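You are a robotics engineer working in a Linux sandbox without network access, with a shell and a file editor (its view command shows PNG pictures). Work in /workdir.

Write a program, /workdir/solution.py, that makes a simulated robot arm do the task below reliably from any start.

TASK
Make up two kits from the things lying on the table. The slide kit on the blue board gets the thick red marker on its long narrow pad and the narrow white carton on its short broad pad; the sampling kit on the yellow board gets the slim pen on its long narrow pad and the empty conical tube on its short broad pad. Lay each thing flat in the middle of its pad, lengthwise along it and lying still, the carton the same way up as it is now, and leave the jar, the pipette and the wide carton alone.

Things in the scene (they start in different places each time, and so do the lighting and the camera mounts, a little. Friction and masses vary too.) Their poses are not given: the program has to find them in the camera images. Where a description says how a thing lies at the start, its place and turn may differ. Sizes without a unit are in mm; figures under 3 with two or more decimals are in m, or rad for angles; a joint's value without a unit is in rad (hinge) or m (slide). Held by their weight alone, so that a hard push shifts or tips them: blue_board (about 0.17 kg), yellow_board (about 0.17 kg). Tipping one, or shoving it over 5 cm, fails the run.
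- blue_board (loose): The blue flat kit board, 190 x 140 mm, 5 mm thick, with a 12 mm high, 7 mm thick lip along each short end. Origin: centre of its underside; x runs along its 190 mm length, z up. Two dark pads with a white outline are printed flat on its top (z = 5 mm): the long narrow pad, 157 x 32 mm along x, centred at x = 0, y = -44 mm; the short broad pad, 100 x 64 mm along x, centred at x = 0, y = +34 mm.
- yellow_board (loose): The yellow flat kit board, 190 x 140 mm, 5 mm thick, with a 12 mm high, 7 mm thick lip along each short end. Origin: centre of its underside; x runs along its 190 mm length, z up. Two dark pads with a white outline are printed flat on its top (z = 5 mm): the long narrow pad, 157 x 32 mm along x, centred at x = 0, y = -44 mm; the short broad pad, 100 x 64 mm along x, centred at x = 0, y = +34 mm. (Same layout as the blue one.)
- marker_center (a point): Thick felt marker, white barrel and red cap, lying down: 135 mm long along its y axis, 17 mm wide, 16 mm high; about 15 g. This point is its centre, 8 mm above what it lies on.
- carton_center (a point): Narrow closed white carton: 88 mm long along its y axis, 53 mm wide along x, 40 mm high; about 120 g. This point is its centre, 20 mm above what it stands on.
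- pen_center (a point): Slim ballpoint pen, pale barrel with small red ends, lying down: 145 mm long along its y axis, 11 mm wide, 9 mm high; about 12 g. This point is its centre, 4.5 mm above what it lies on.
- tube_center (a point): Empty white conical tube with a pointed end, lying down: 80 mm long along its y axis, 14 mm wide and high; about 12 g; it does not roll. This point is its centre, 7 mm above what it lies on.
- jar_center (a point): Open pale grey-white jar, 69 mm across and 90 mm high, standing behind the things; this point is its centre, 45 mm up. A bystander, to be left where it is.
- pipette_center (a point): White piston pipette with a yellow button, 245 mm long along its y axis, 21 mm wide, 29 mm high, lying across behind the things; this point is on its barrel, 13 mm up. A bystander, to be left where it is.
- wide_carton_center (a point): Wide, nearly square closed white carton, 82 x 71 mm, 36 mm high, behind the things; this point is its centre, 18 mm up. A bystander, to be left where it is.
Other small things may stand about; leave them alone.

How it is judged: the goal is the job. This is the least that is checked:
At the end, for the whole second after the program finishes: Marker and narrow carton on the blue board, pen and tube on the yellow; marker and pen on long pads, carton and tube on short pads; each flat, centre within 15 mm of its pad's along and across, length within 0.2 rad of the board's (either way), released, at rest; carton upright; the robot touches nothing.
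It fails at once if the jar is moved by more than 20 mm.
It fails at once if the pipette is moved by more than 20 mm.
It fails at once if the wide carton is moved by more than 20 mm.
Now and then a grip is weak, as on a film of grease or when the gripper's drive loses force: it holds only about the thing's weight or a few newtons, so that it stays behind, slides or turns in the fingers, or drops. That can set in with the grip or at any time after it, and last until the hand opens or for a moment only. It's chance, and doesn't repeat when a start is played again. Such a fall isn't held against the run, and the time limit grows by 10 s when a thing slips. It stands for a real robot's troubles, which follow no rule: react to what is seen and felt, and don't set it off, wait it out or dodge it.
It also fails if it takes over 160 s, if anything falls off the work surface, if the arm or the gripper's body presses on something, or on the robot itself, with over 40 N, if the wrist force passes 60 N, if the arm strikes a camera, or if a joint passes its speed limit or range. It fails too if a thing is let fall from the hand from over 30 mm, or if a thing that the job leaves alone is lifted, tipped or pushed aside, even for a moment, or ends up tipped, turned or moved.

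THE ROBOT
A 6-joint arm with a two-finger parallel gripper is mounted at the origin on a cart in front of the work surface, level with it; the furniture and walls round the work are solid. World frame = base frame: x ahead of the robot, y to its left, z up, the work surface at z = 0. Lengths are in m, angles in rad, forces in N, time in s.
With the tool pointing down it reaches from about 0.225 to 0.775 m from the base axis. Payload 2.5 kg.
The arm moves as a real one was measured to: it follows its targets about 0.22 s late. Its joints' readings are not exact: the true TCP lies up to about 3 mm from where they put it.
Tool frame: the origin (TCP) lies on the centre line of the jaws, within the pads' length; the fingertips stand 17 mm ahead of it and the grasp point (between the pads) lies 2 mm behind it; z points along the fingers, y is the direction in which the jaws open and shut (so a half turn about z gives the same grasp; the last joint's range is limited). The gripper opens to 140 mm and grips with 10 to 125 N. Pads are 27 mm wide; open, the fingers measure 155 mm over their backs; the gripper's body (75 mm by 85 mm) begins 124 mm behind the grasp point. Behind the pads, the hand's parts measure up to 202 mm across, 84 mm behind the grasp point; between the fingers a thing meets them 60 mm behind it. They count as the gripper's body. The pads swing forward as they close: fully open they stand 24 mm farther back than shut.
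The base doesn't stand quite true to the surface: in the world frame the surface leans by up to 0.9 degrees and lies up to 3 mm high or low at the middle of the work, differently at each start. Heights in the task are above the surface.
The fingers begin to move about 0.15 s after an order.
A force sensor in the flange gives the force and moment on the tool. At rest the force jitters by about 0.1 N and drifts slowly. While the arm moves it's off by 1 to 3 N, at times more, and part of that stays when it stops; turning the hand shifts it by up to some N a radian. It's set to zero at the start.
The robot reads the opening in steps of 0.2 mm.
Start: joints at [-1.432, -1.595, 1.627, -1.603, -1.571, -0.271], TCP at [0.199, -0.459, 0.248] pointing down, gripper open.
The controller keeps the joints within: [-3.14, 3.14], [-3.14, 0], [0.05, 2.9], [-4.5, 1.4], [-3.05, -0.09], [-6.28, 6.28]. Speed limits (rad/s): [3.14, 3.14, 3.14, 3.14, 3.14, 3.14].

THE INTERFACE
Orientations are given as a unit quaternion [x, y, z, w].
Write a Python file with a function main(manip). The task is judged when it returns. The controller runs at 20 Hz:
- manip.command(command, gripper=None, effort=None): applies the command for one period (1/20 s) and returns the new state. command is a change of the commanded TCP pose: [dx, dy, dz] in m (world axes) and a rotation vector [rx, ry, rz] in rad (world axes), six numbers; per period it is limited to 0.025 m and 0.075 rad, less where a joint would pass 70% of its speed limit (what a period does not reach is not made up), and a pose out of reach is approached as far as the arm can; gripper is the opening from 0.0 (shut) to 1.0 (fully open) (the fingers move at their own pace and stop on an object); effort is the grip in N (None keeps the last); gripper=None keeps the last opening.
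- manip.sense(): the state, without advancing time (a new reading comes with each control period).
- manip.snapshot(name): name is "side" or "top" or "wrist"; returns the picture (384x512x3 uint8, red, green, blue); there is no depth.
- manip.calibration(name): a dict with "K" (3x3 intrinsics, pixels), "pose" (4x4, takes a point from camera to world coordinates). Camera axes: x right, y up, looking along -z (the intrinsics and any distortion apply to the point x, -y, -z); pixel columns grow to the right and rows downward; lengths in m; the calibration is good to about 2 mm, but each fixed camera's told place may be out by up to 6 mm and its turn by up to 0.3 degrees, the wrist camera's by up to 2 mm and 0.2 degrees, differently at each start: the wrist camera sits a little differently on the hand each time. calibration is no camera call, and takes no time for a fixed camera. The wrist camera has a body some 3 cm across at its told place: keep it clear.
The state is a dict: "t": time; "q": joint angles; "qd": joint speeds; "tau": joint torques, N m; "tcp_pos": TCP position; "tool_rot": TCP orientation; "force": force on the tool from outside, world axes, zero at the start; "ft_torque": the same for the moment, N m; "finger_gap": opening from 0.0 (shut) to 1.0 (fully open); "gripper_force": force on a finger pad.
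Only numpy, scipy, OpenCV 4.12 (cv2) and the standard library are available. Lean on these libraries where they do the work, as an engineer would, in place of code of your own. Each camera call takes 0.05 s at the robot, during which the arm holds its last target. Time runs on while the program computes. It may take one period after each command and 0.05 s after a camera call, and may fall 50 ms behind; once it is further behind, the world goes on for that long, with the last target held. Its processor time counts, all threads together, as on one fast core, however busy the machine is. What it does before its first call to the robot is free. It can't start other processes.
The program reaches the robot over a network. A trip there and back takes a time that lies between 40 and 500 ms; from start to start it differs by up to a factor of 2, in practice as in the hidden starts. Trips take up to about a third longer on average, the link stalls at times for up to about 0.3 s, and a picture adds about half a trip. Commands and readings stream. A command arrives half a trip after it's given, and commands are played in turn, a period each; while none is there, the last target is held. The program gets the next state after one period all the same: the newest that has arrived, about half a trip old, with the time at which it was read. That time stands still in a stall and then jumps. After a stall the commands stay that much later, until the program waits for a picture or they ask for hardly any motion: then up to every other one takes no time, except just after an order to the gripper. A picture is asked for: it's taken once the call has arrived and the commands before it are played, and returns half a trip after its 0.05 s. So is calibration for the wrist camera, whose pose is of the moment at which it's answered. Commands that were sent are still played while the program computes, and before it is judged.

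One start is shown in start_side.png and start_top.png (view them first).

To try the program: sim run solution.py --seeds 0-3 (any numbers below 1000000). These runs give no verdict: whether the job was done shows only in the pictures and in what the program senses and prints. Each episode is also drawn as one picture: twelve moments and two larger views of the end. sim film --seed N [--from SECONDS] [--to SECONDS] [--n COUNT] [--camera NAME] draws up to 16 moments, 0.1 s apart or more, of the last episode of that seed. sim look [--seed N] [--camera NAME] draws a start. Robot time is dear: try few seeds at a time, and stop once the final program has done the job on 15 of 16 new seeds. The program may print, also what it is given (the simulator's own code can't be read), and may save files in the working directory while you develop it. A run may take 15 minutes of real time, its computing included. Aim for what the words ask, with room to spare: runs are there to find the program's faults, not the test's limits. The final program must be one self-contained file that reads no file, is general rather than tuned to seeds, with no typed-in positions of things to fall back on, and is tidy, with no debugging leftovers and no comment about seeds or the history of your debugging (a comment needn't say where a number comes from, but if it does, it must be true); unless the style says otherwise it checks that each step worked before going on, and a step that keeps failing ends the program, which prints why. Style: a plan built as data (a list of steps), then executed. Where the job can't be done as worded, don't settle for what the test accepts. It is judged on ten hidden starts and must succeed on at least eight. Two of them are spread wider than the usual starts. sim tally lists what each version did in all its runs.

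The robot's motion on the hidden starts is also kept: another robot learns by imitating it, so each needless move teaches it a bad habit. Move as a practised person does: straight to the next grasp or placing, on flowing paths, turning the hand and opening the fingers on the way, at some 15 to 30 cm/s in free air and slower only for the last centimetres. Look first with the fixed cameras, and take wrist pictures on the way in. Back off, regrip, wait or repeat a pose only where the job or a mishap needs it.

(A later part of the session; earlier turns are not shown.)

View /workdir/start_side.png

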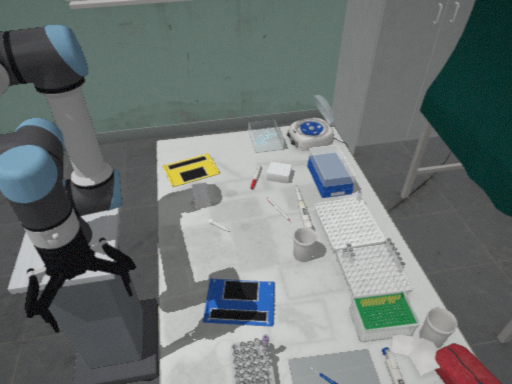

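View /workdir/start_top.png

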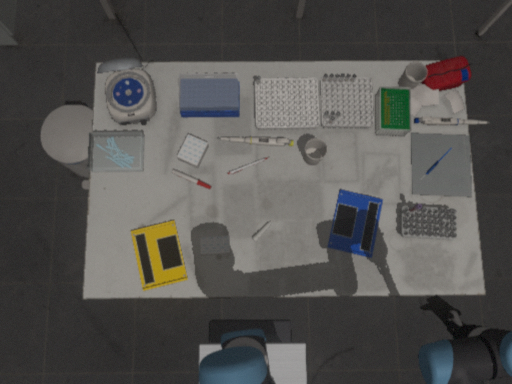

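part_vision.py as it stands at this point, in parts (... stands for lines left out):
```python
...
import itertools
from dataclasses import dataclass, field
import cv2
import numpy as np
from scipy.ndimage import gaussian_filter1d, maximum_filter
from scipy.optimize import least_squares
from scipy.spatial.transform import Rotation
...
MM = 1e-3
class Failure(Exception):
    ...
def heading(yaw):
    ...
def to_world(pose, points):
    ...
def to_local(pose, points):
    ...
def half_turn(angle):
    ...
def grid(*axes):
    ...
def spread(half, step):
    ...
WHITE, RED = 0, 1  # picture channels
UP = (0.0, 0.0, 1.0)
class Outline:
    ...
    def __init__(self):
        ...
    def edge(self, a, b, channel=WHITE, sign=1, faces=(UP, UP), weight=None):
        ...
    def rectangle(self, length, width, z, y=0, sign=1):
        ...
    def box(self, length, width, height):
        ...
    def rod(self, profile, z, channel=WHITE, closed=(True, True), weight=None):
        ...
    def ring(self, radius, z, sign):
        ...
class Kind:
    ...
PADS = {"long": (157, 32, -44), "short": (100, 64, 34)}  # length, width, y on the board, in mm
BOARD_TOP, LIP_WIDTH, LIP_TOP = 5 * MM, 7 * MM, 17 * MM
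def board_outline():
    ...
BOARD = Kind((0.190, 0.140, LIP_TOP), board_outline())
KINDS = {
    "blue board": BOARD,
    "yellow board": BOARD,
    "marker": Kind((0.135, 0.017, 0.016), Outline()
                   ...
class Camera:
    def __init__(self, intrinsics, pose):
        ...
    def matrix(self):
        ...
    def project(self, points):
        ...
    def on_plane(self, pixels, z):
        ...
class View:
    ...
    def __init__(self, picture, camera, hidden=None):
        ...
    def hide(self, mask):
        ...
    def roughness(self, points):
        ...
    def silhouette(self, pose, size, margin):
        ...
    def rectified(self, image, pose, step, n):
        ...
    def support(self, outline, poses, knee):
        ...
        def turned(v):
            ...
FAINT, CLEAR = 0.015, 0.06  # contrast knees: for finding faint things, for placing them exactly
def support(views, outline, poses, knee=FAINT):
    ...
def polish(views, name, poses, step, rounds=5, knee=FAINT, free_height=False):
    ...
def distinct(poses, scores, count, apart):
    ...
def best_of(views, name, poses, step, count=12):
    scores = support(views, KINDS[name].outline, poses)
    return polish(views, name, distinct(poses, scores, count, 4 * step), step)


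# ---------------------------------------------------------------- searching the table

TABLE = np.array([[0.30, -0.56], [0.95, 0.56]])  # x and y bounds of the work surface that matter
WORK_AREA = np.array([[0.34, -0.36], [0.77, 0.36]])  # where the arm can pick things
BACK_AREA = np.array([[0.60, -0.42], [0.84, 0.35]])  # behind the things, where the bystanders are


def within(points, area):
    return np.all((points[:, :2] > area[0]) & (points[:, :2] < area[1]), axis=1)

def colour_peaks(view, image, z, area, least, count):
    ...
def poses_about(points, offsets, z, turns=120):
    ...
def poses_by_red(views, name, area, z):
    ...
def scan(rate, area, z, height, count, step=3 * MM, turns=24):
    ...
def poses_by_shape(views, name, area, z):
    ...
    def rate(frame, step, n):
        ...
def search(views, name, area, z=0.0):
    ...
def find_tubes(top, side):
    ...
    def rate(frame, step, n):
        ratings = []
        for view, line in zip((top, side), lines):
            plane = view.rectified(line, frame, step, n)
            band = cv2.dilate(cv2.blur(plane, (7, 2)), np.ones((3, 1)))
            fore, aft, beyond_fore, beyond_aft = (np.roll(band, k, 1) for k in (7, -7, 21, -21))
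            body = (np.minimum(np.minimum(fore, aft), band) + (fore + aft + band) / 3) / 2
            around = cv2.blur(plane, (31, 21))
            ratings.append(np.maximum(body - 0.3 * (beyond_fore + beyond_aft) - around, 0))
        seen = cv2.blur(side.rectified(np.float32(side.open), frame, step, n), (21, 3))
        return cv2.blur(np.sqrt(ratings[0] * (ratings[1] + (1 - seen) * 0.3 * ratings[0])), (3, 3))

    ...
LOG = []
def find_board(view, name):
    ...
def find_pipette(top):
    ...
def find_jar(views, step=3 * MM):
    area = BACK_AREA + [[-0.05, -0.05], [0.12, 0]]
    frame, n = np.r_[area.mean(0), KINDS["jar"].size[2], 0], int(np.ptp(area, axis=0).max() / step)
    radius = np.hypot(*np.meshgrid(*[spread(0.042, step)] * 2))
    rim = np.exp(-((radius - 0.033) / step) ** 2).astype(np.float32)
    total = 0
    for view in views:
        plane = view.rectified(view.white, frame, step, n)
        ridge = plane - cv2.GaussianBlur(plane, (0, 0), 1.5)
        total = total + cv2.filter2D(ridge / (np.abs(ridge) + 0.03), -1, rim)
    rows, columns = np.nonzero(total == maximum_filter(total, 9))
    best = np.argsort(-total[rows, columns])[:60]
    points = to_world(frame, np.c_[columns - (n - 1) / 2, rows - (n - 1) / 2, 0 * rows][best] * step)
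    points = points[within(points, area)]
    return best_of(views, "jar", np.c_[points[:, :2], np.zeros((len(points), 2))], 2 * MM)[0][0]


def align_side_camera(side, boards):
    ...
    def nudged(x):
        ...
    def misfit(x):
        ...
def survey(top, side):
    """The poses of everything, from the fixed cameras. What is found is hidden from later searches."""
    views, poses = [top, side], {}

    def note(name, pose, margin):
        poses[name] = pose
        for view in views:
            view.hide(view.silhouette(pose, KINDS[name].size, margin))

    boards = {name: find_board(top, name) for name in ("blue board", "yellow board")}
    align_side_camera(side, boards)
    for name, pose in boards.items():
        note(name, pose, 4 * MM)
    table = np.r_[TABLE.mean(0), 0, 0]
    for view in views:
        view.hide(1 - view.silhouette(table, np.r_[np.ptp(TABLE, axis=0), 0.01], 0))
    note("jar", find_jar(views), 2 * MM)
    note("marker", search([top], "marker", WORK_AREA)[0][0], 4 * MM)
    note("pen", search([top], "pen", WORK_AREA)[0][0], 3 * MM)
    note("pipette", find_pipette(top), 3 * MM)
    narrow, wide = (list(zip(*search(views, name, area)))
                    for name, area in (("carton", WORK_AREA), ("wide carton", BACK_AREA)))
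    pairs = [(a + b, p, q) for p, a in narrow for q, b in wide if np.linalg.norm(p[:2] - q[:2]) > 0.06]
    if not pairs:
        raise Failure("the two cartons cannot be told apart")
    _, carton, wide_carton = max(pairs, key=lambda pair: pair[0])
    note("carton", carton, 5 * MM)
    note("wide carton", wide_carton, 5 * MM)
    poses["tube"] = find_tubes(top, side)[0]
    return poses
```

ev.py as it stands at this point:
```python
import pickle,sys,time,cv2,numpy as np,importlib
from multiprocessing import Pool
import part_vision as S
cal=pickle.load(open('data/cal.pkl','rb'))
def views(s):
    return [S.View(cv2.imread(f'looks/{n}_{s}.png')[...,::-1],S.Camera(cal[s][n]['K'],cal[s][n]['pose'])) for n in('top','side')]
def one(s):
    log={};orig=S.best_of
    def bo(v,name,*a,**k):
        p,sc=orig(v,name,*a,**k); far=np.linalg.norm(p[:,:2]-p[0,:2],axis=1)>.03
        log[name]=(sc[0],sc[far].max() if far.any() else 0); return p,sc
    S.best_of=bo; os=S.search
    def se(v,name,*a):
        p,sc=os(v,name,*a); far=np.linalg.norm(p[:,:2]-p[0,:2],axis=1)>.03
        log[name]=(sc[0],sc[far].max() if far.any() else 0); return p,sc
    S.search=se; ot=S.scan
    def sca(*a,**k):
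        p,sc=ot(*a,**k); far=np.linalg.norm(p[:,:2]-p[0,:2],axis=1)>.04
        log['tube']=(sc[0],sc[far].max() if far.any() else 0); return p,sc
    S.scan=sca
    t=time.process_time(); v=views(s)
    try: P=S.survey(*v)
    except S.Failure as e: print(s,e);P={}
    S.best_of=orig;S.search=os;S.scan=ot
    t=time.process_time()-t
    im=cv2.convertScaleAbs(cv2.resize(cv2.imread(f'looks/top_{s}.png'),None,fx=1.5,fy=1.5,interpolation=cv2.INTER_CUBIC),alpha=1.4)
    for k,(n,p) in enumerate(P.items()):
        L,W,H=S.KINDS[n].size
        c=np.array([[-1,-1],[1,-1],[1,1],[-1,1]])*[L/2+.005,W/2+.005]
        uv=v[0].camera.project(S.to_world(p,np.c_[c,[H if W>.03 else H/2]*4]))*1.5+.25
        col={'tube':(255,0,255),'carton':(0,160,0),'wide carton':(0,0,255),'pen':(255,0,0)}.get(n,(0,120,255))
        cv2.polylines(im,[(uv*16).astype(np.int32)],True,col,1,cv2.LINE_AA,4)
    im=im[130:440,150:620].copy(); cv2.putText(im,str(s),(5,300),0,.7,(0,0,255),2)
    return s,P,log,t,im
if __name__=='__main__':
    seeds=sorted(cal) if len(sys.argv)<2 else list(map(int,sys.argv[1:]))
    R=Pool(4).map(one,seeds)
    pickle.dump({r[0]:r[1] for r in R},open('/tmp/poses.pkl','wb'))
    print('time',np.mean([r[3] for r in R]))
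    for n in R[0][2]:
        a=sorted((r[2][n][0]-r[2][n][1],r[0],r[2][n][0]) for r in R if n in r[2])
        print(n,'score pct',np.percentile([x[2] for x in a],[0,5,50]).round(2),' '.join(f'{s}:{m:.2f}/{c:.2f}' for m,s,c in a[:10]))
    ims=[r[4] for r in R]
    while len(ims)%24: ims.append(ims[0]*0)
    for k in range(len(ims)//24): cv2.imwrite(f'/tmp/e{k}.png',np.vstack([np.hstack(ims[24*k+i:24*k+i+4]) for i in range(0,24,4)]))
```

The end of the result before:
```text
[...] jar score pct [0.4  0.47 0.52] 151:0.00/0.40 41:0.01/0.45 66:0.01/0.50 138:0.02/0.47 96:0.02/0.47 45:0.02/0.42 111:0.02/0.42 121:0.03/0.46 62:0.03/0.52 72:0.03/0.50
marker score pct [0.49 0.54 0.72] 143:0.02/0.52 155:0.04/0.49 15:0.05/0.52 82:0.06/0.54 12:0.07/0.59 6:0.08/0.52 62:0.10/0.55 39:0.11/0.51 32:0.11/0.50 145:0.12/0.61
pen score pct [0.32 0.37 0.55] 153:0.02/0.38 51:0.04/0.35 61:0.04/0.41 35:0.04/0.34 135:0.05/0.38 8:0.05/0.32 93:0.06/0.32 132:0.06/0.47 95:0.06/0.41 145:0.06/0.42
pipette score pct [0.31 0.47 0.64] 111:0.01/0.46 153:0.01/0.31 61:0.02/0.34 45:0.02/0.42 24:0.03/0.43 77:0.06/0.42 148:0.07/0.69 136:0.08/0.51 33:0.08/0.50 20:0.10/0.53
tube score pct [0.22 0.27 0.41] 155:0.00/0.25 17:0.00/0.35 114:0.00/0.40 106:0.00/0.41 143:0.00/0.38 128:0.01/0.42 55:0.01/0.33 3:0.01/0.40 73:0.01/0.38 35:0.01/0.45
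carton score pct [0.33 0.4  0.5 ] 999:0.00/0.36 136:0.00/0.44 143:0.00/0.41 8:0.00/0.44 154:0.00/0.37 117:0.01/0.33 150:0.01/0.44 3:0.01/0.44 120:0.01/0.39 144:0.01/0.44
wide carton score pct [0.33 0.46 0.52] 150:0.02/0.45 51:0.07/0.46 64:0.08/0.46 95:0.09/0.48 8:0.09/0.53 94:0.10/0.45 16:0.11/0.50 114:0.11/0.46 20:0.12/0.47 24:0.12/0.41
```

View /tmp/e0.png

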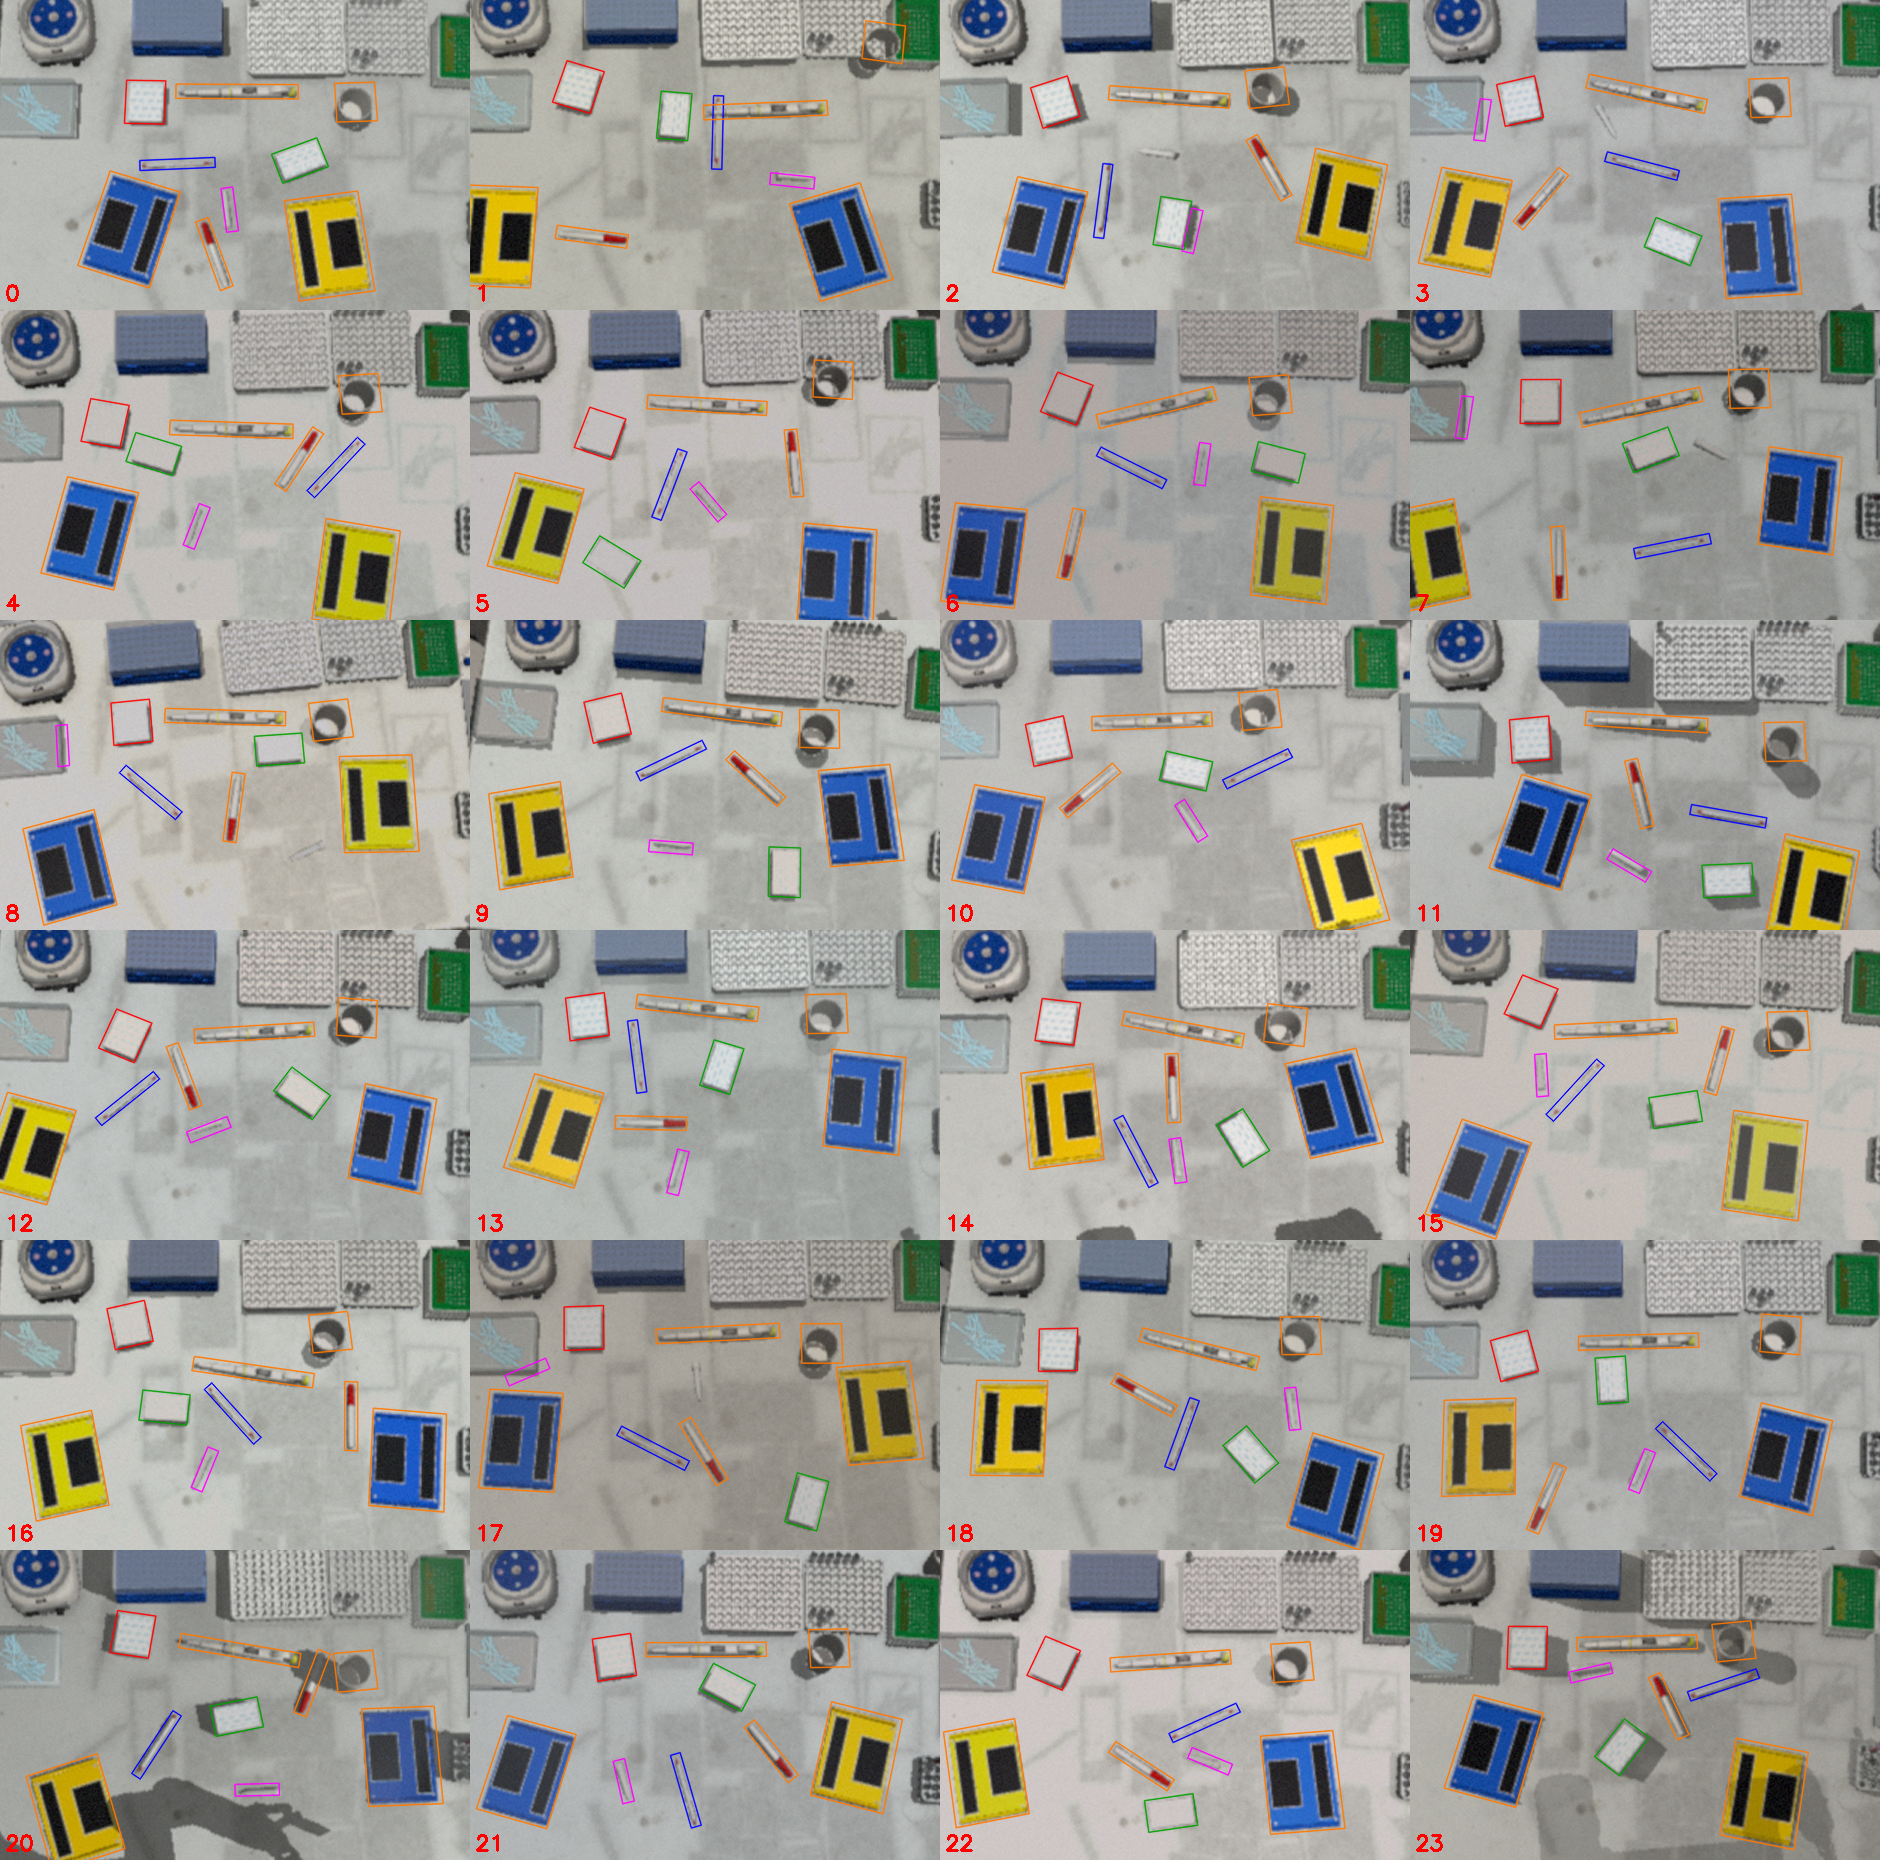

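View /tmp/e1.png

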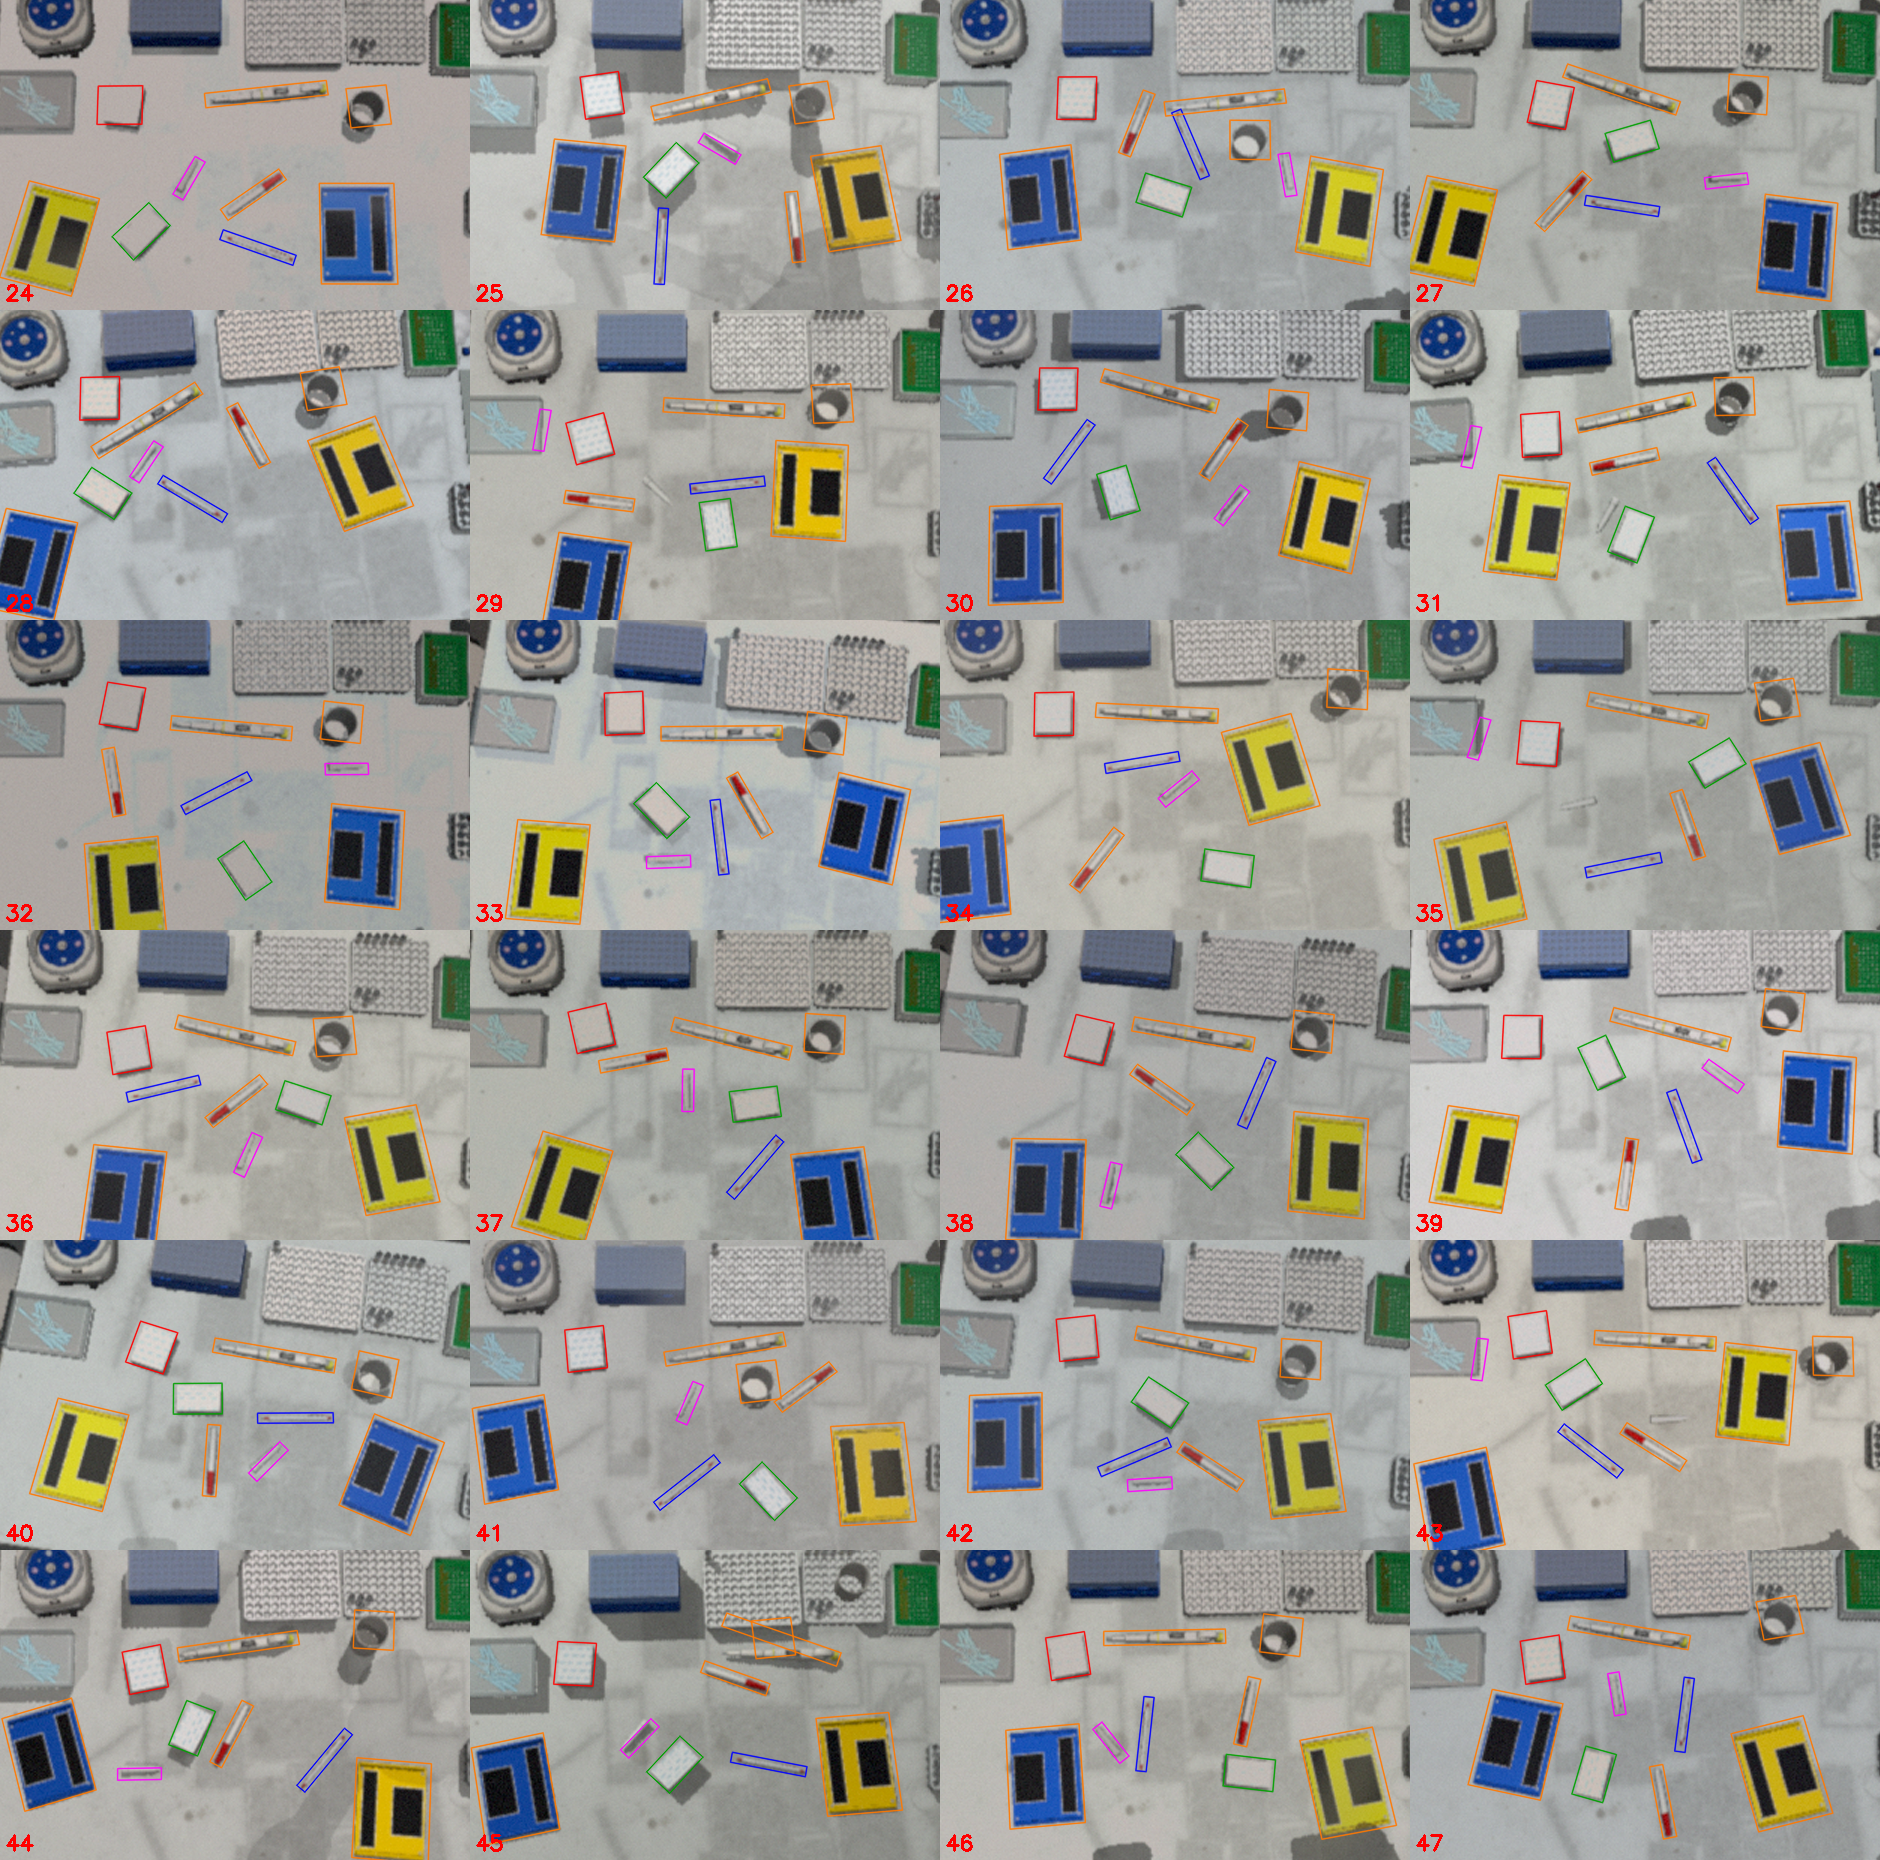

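```bash
cd /workdir; python3 - <<'E'
s=open('part_vision.py').read()
s=s.replace("[[0.34, -0.36], [0.77, 0.36]]","[[0.34, -0.34], [0.77, 0.32]]").replace("[[0.30, -0.56], [0.95, 0.56]]","[[0.30, -0.56], [1.10, 0.56]]")
s=s.replace("[[-0.05, -0.05], [0.12, 0]]","[[-0.05, -0.05], [0.18, 0]]")
s=s.replace("""    note("jar", find_jar(views), 2 * MM)\n""","").replace("""find_pipette(top), 3 * MM)\n""","""find_pipette(top), 3 * MM)\n    note("jar", find_jar(views), 2 * MM)\n""")
s=s.replace("""        seen = cv2.blur(side.rectified(np.float32(side.open), frame, step, n), (21, 3))
        return cv2.blur(np.sqrt(ratings[0] * (ratings[1] + (1 - seen) * 0.3 * ratings[0])), (3, 3))
""","""        free, seen = (cv2.blur(v.rectified(np.float32(v.open), frame, step, n), (21, 7)) for v in (top, side))
        return free ** 2 * cv2.blur(np.sqrt(ratings[0] * (ratings[1] + (1 - seen) * 0.3 * ratings[0])), (3, 3))
""")
open('part_vision.py','w').write(s)
E
export OMP_NUM_THREADS=1 OPENBLAS_NUM_THREADS=1; python3 ev.py; python3 -c "
import pickle,numpy as np
P=pickle.load(open('/tmp/poses.pkl','rb'))
for n in P[0]:
    a=np.array([p[n] for p in P.values() if n in p]); print(n,np.percentile(a[:,0],[0,3,50,97,100]).round(2),np.percentile(a[:,1],[0,3,50,97,100]).round(2),np.hypot(a[:,0],a[:,1]).max())"
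```

View /tmp/e2.png

View /tmp/e6.png

```text
time 0.6825546131242237
blue board score pct [0.41 0.44 0.67] 143:0.05/0.52 121:0.09/0.53 70:0.09/0.48 26:0.10/0.55 133:0.12/0.51 56:0.13/0.58 107:0.15/0.56 145:0.41/0.41 41:0.41/0.41 10:0.41/0.41
yellow board score pct [0.39 0.42 0.48] 154:0.12/0.56 22:0.39/0.39 115:0.40/0.40 142:0.41/0.41 147:0.41/0.41 39:0.41/0.41 106:0.41/0.41 124:0.41/0.41 7:0.42/0.42 12:0.42/0.42
marker score pct [0.49 0.54 0.72] 143:0.02/0.52 155:0.04/0.49 15:0.05/0.52 82:0.06/0.54 12:0.07/0.59 6:0.08/0.52 62:0.10/0.55 16:0.10/0.59 39:0.11/0.51 32:0.11/0.50
pen score pct [0.32 0.37 0.55] 153:0.02/0.38 51:0.04/0.35 61:0.04/0.41 35:0.04/0.34 135:0.05/0.38 8:0.05/0.32 93:0.06/0.32 132:0.06/0.47 95:0.06/0.41 145:0.06/0.42
pipette score pct [0.34 0.48 0.64] 155:0.00/0.52 33:0.00/0.50 4:0.01/0.48 111:0.01/0.46 61:0.02/0.34 95:0.02/0.49 24:0.03/0.43 123:0.04/0.65 32:0.05/0.48 150:0.05/0.50
jar score pct [0.4  0.47 0.51] 148:0.00/0.49 71:0.00/0.47 96:0.00/0.47 72:0.00/0.50 22:0.00/0.47 79:0.00/0.49 115:0.00/0.48 127:0.00/0.48 3:0.00/0.50 78:0.00/0.47
tube score pct [0.16 0.24 0.4 ] 143:0.01/0.39 61:0.02/0.50 22:0.02/0.26 132:0.02/0.28 65:0.03/0.16 153:0.06/0.34 120:0.06/0.17 102:0.06/0.22 4:0.06/0.54 51:0.06/0.41
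carton score pct [0.33 0.4  0.5 ] 117:0.00/0.33 150:0.00/0.44 154:0.00/0.37 999:0.00/0.36 94:0.00/0.34 136:0.01/0.43 8:0.01/0.45 143:0.01/0.41 39:0.01/0.49 120:0.02/0.40
wide carton score pct [0.33 0.46 0.52] 150:0.02/0.45 51:0.07/0.46 64:0.08/0.46 95:0.09/0.48 8:0.09/0.53 94:0.10/0.45 16:0.11/0.50 114:0.11/0.46 20:0.12/0.47 24:0.12/0.41
blue board [0.4  0.41 0.49 0.63 0.64] [-0.36 -0.35 -0.22  0.41  0.42] 0.7096195155150357
yellow board [0.4  0.41 0.49 0.62 0.65] [-0.37 -0.35  0.2   0.41  0.42] 0.7140644535329067
marker [0.43 0.44 0.56 0.7  0.71] [-0.24 -0.2  -0.    0.21  0.25] 0.7172936402446369
pen [0.42 0.43 0.57 0.7  0.76] [-0.24 -0.2   0.02  0.2   0.24] 0.7588147759140951
pipette [0.68 0.73 0.76 0.8  0.82] [-0.25 -0.18 -0.02  0.05  0.14] 0.8542261974971895
jar [0.68 0.7  0.75 0.95 0.95] [-0.38 -0.33 -0.24  0.35  0.35] 1.0107778300192578
carton [0.4  0.43 0.58 0.68 0.7 ] [-0.25 -0.23 -0.02  0.22  0.24] 0.7173346106976767
wide carton [0.67 0.71 0.75 0.79 0.8 ] [0.16 0.18 0.22 0.26 0.27] 0.83258258499749
tube [0.41 0.43 0.55 0.71 0.75] [-0.25 -0.24 -0.01  0.2   0.21] 0.7556934376504358
```

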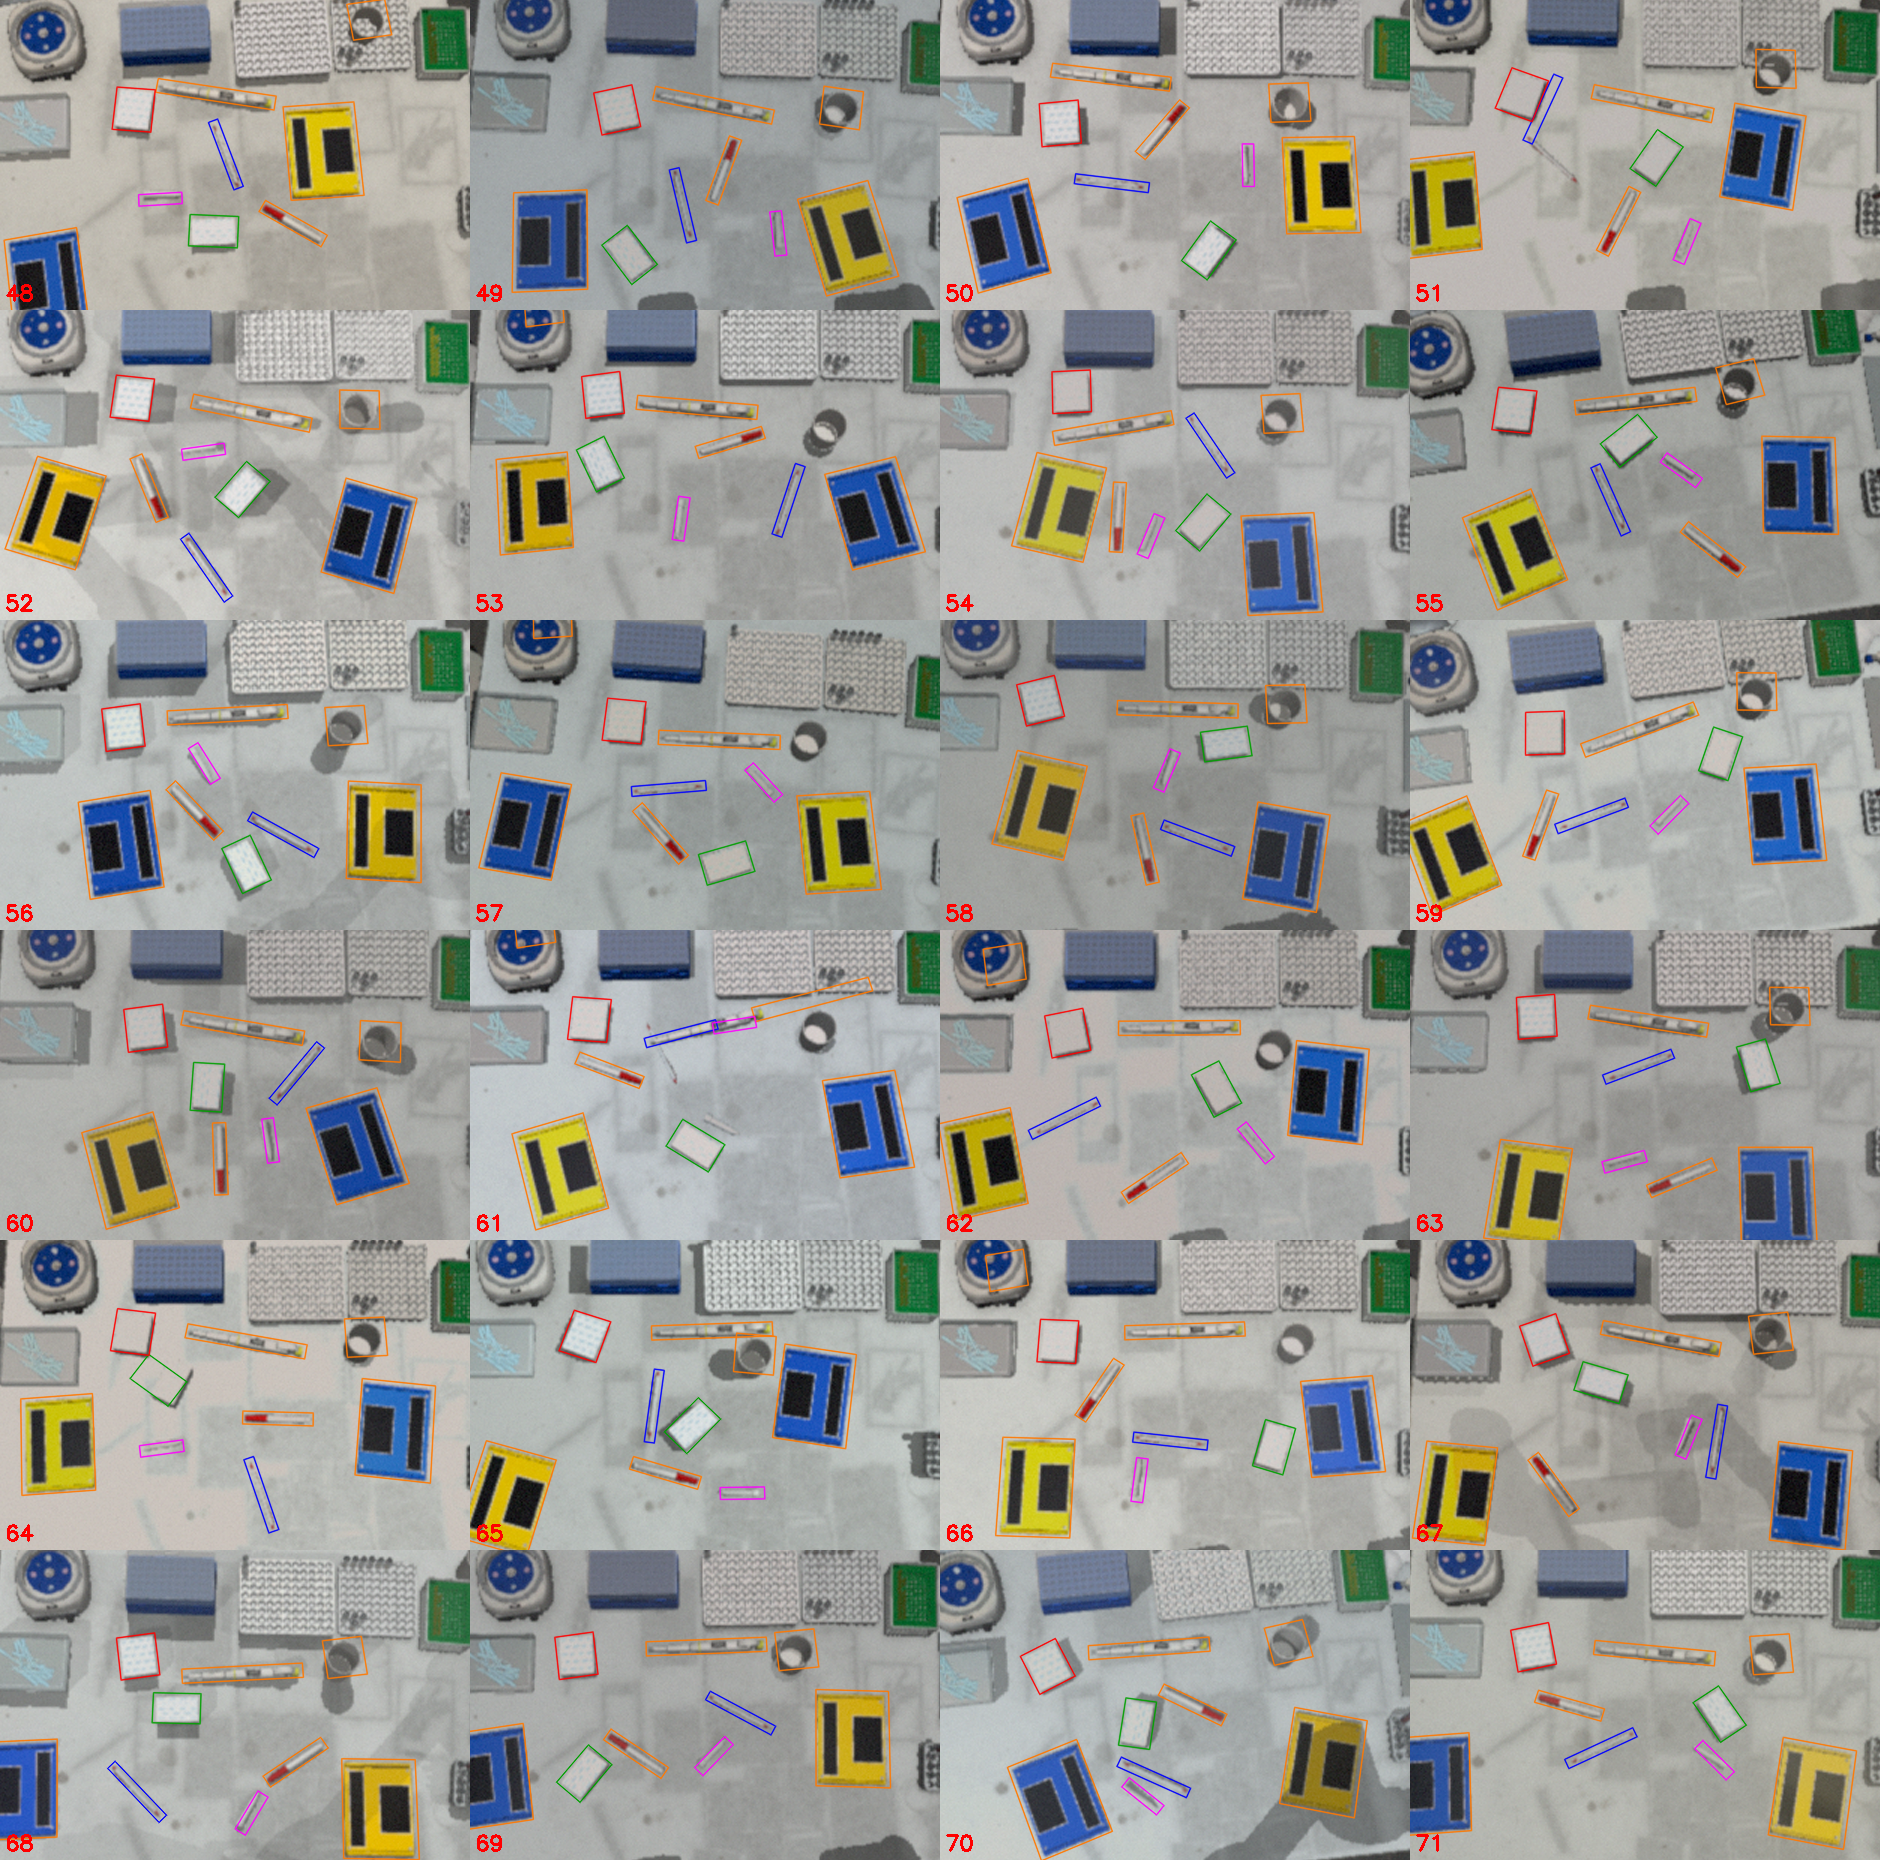

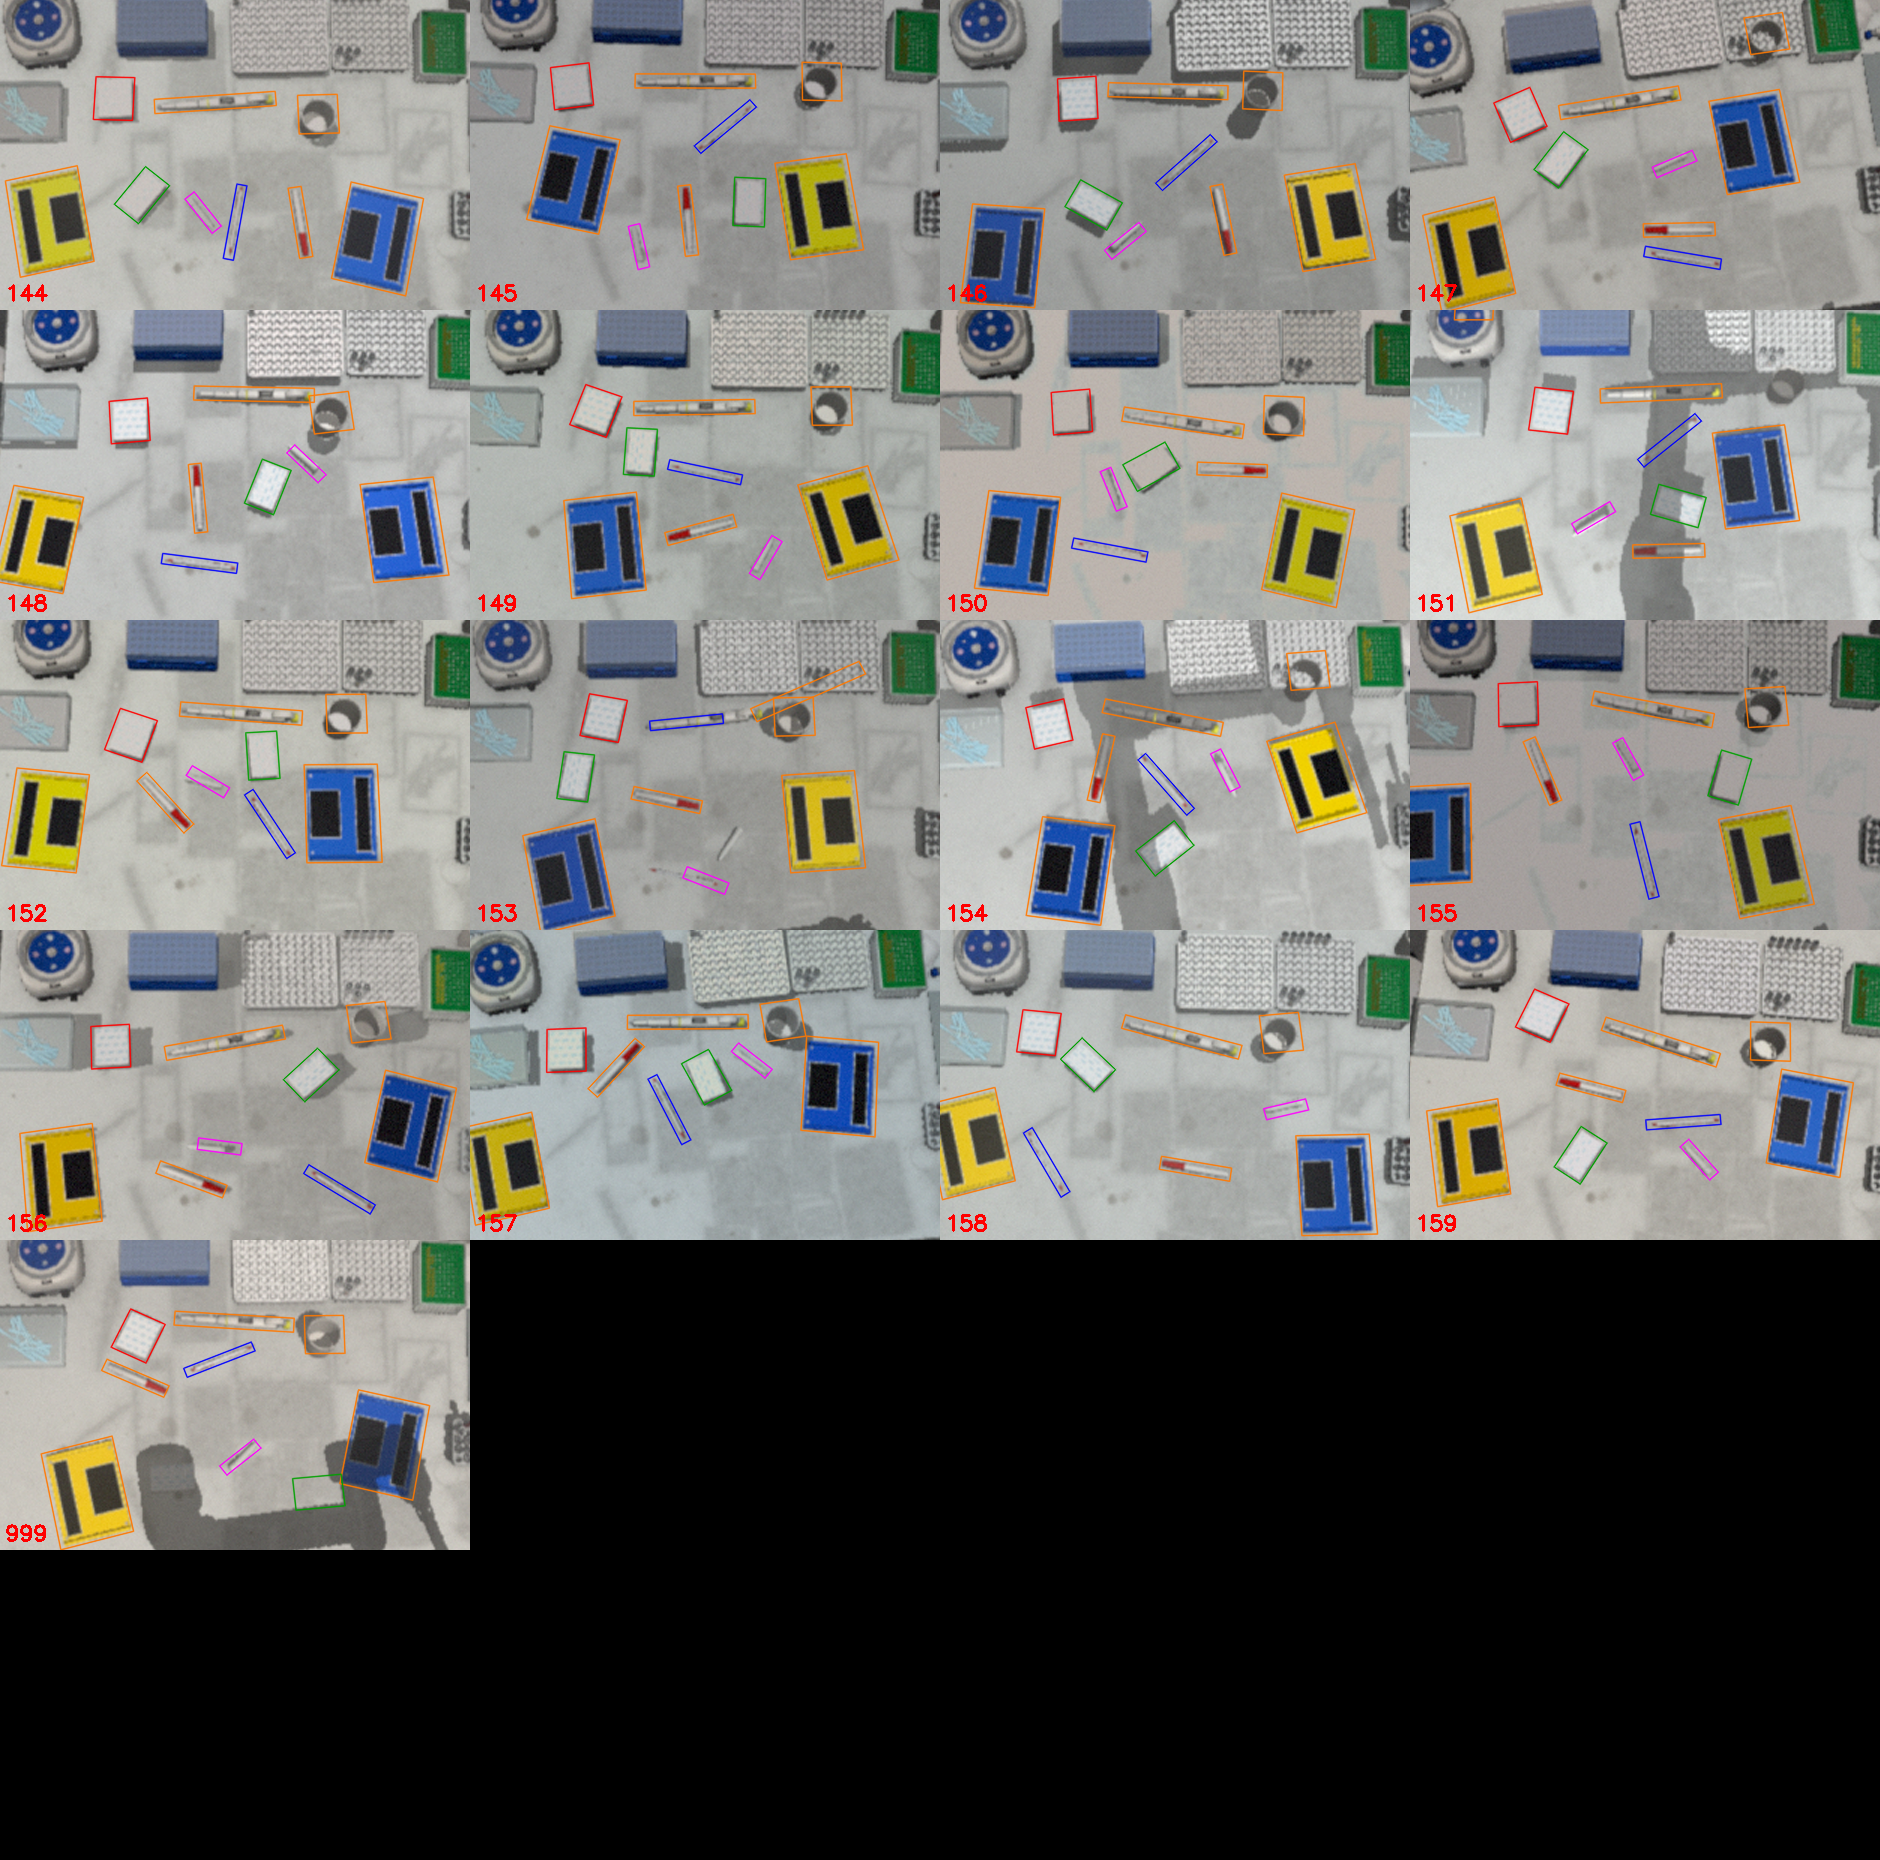

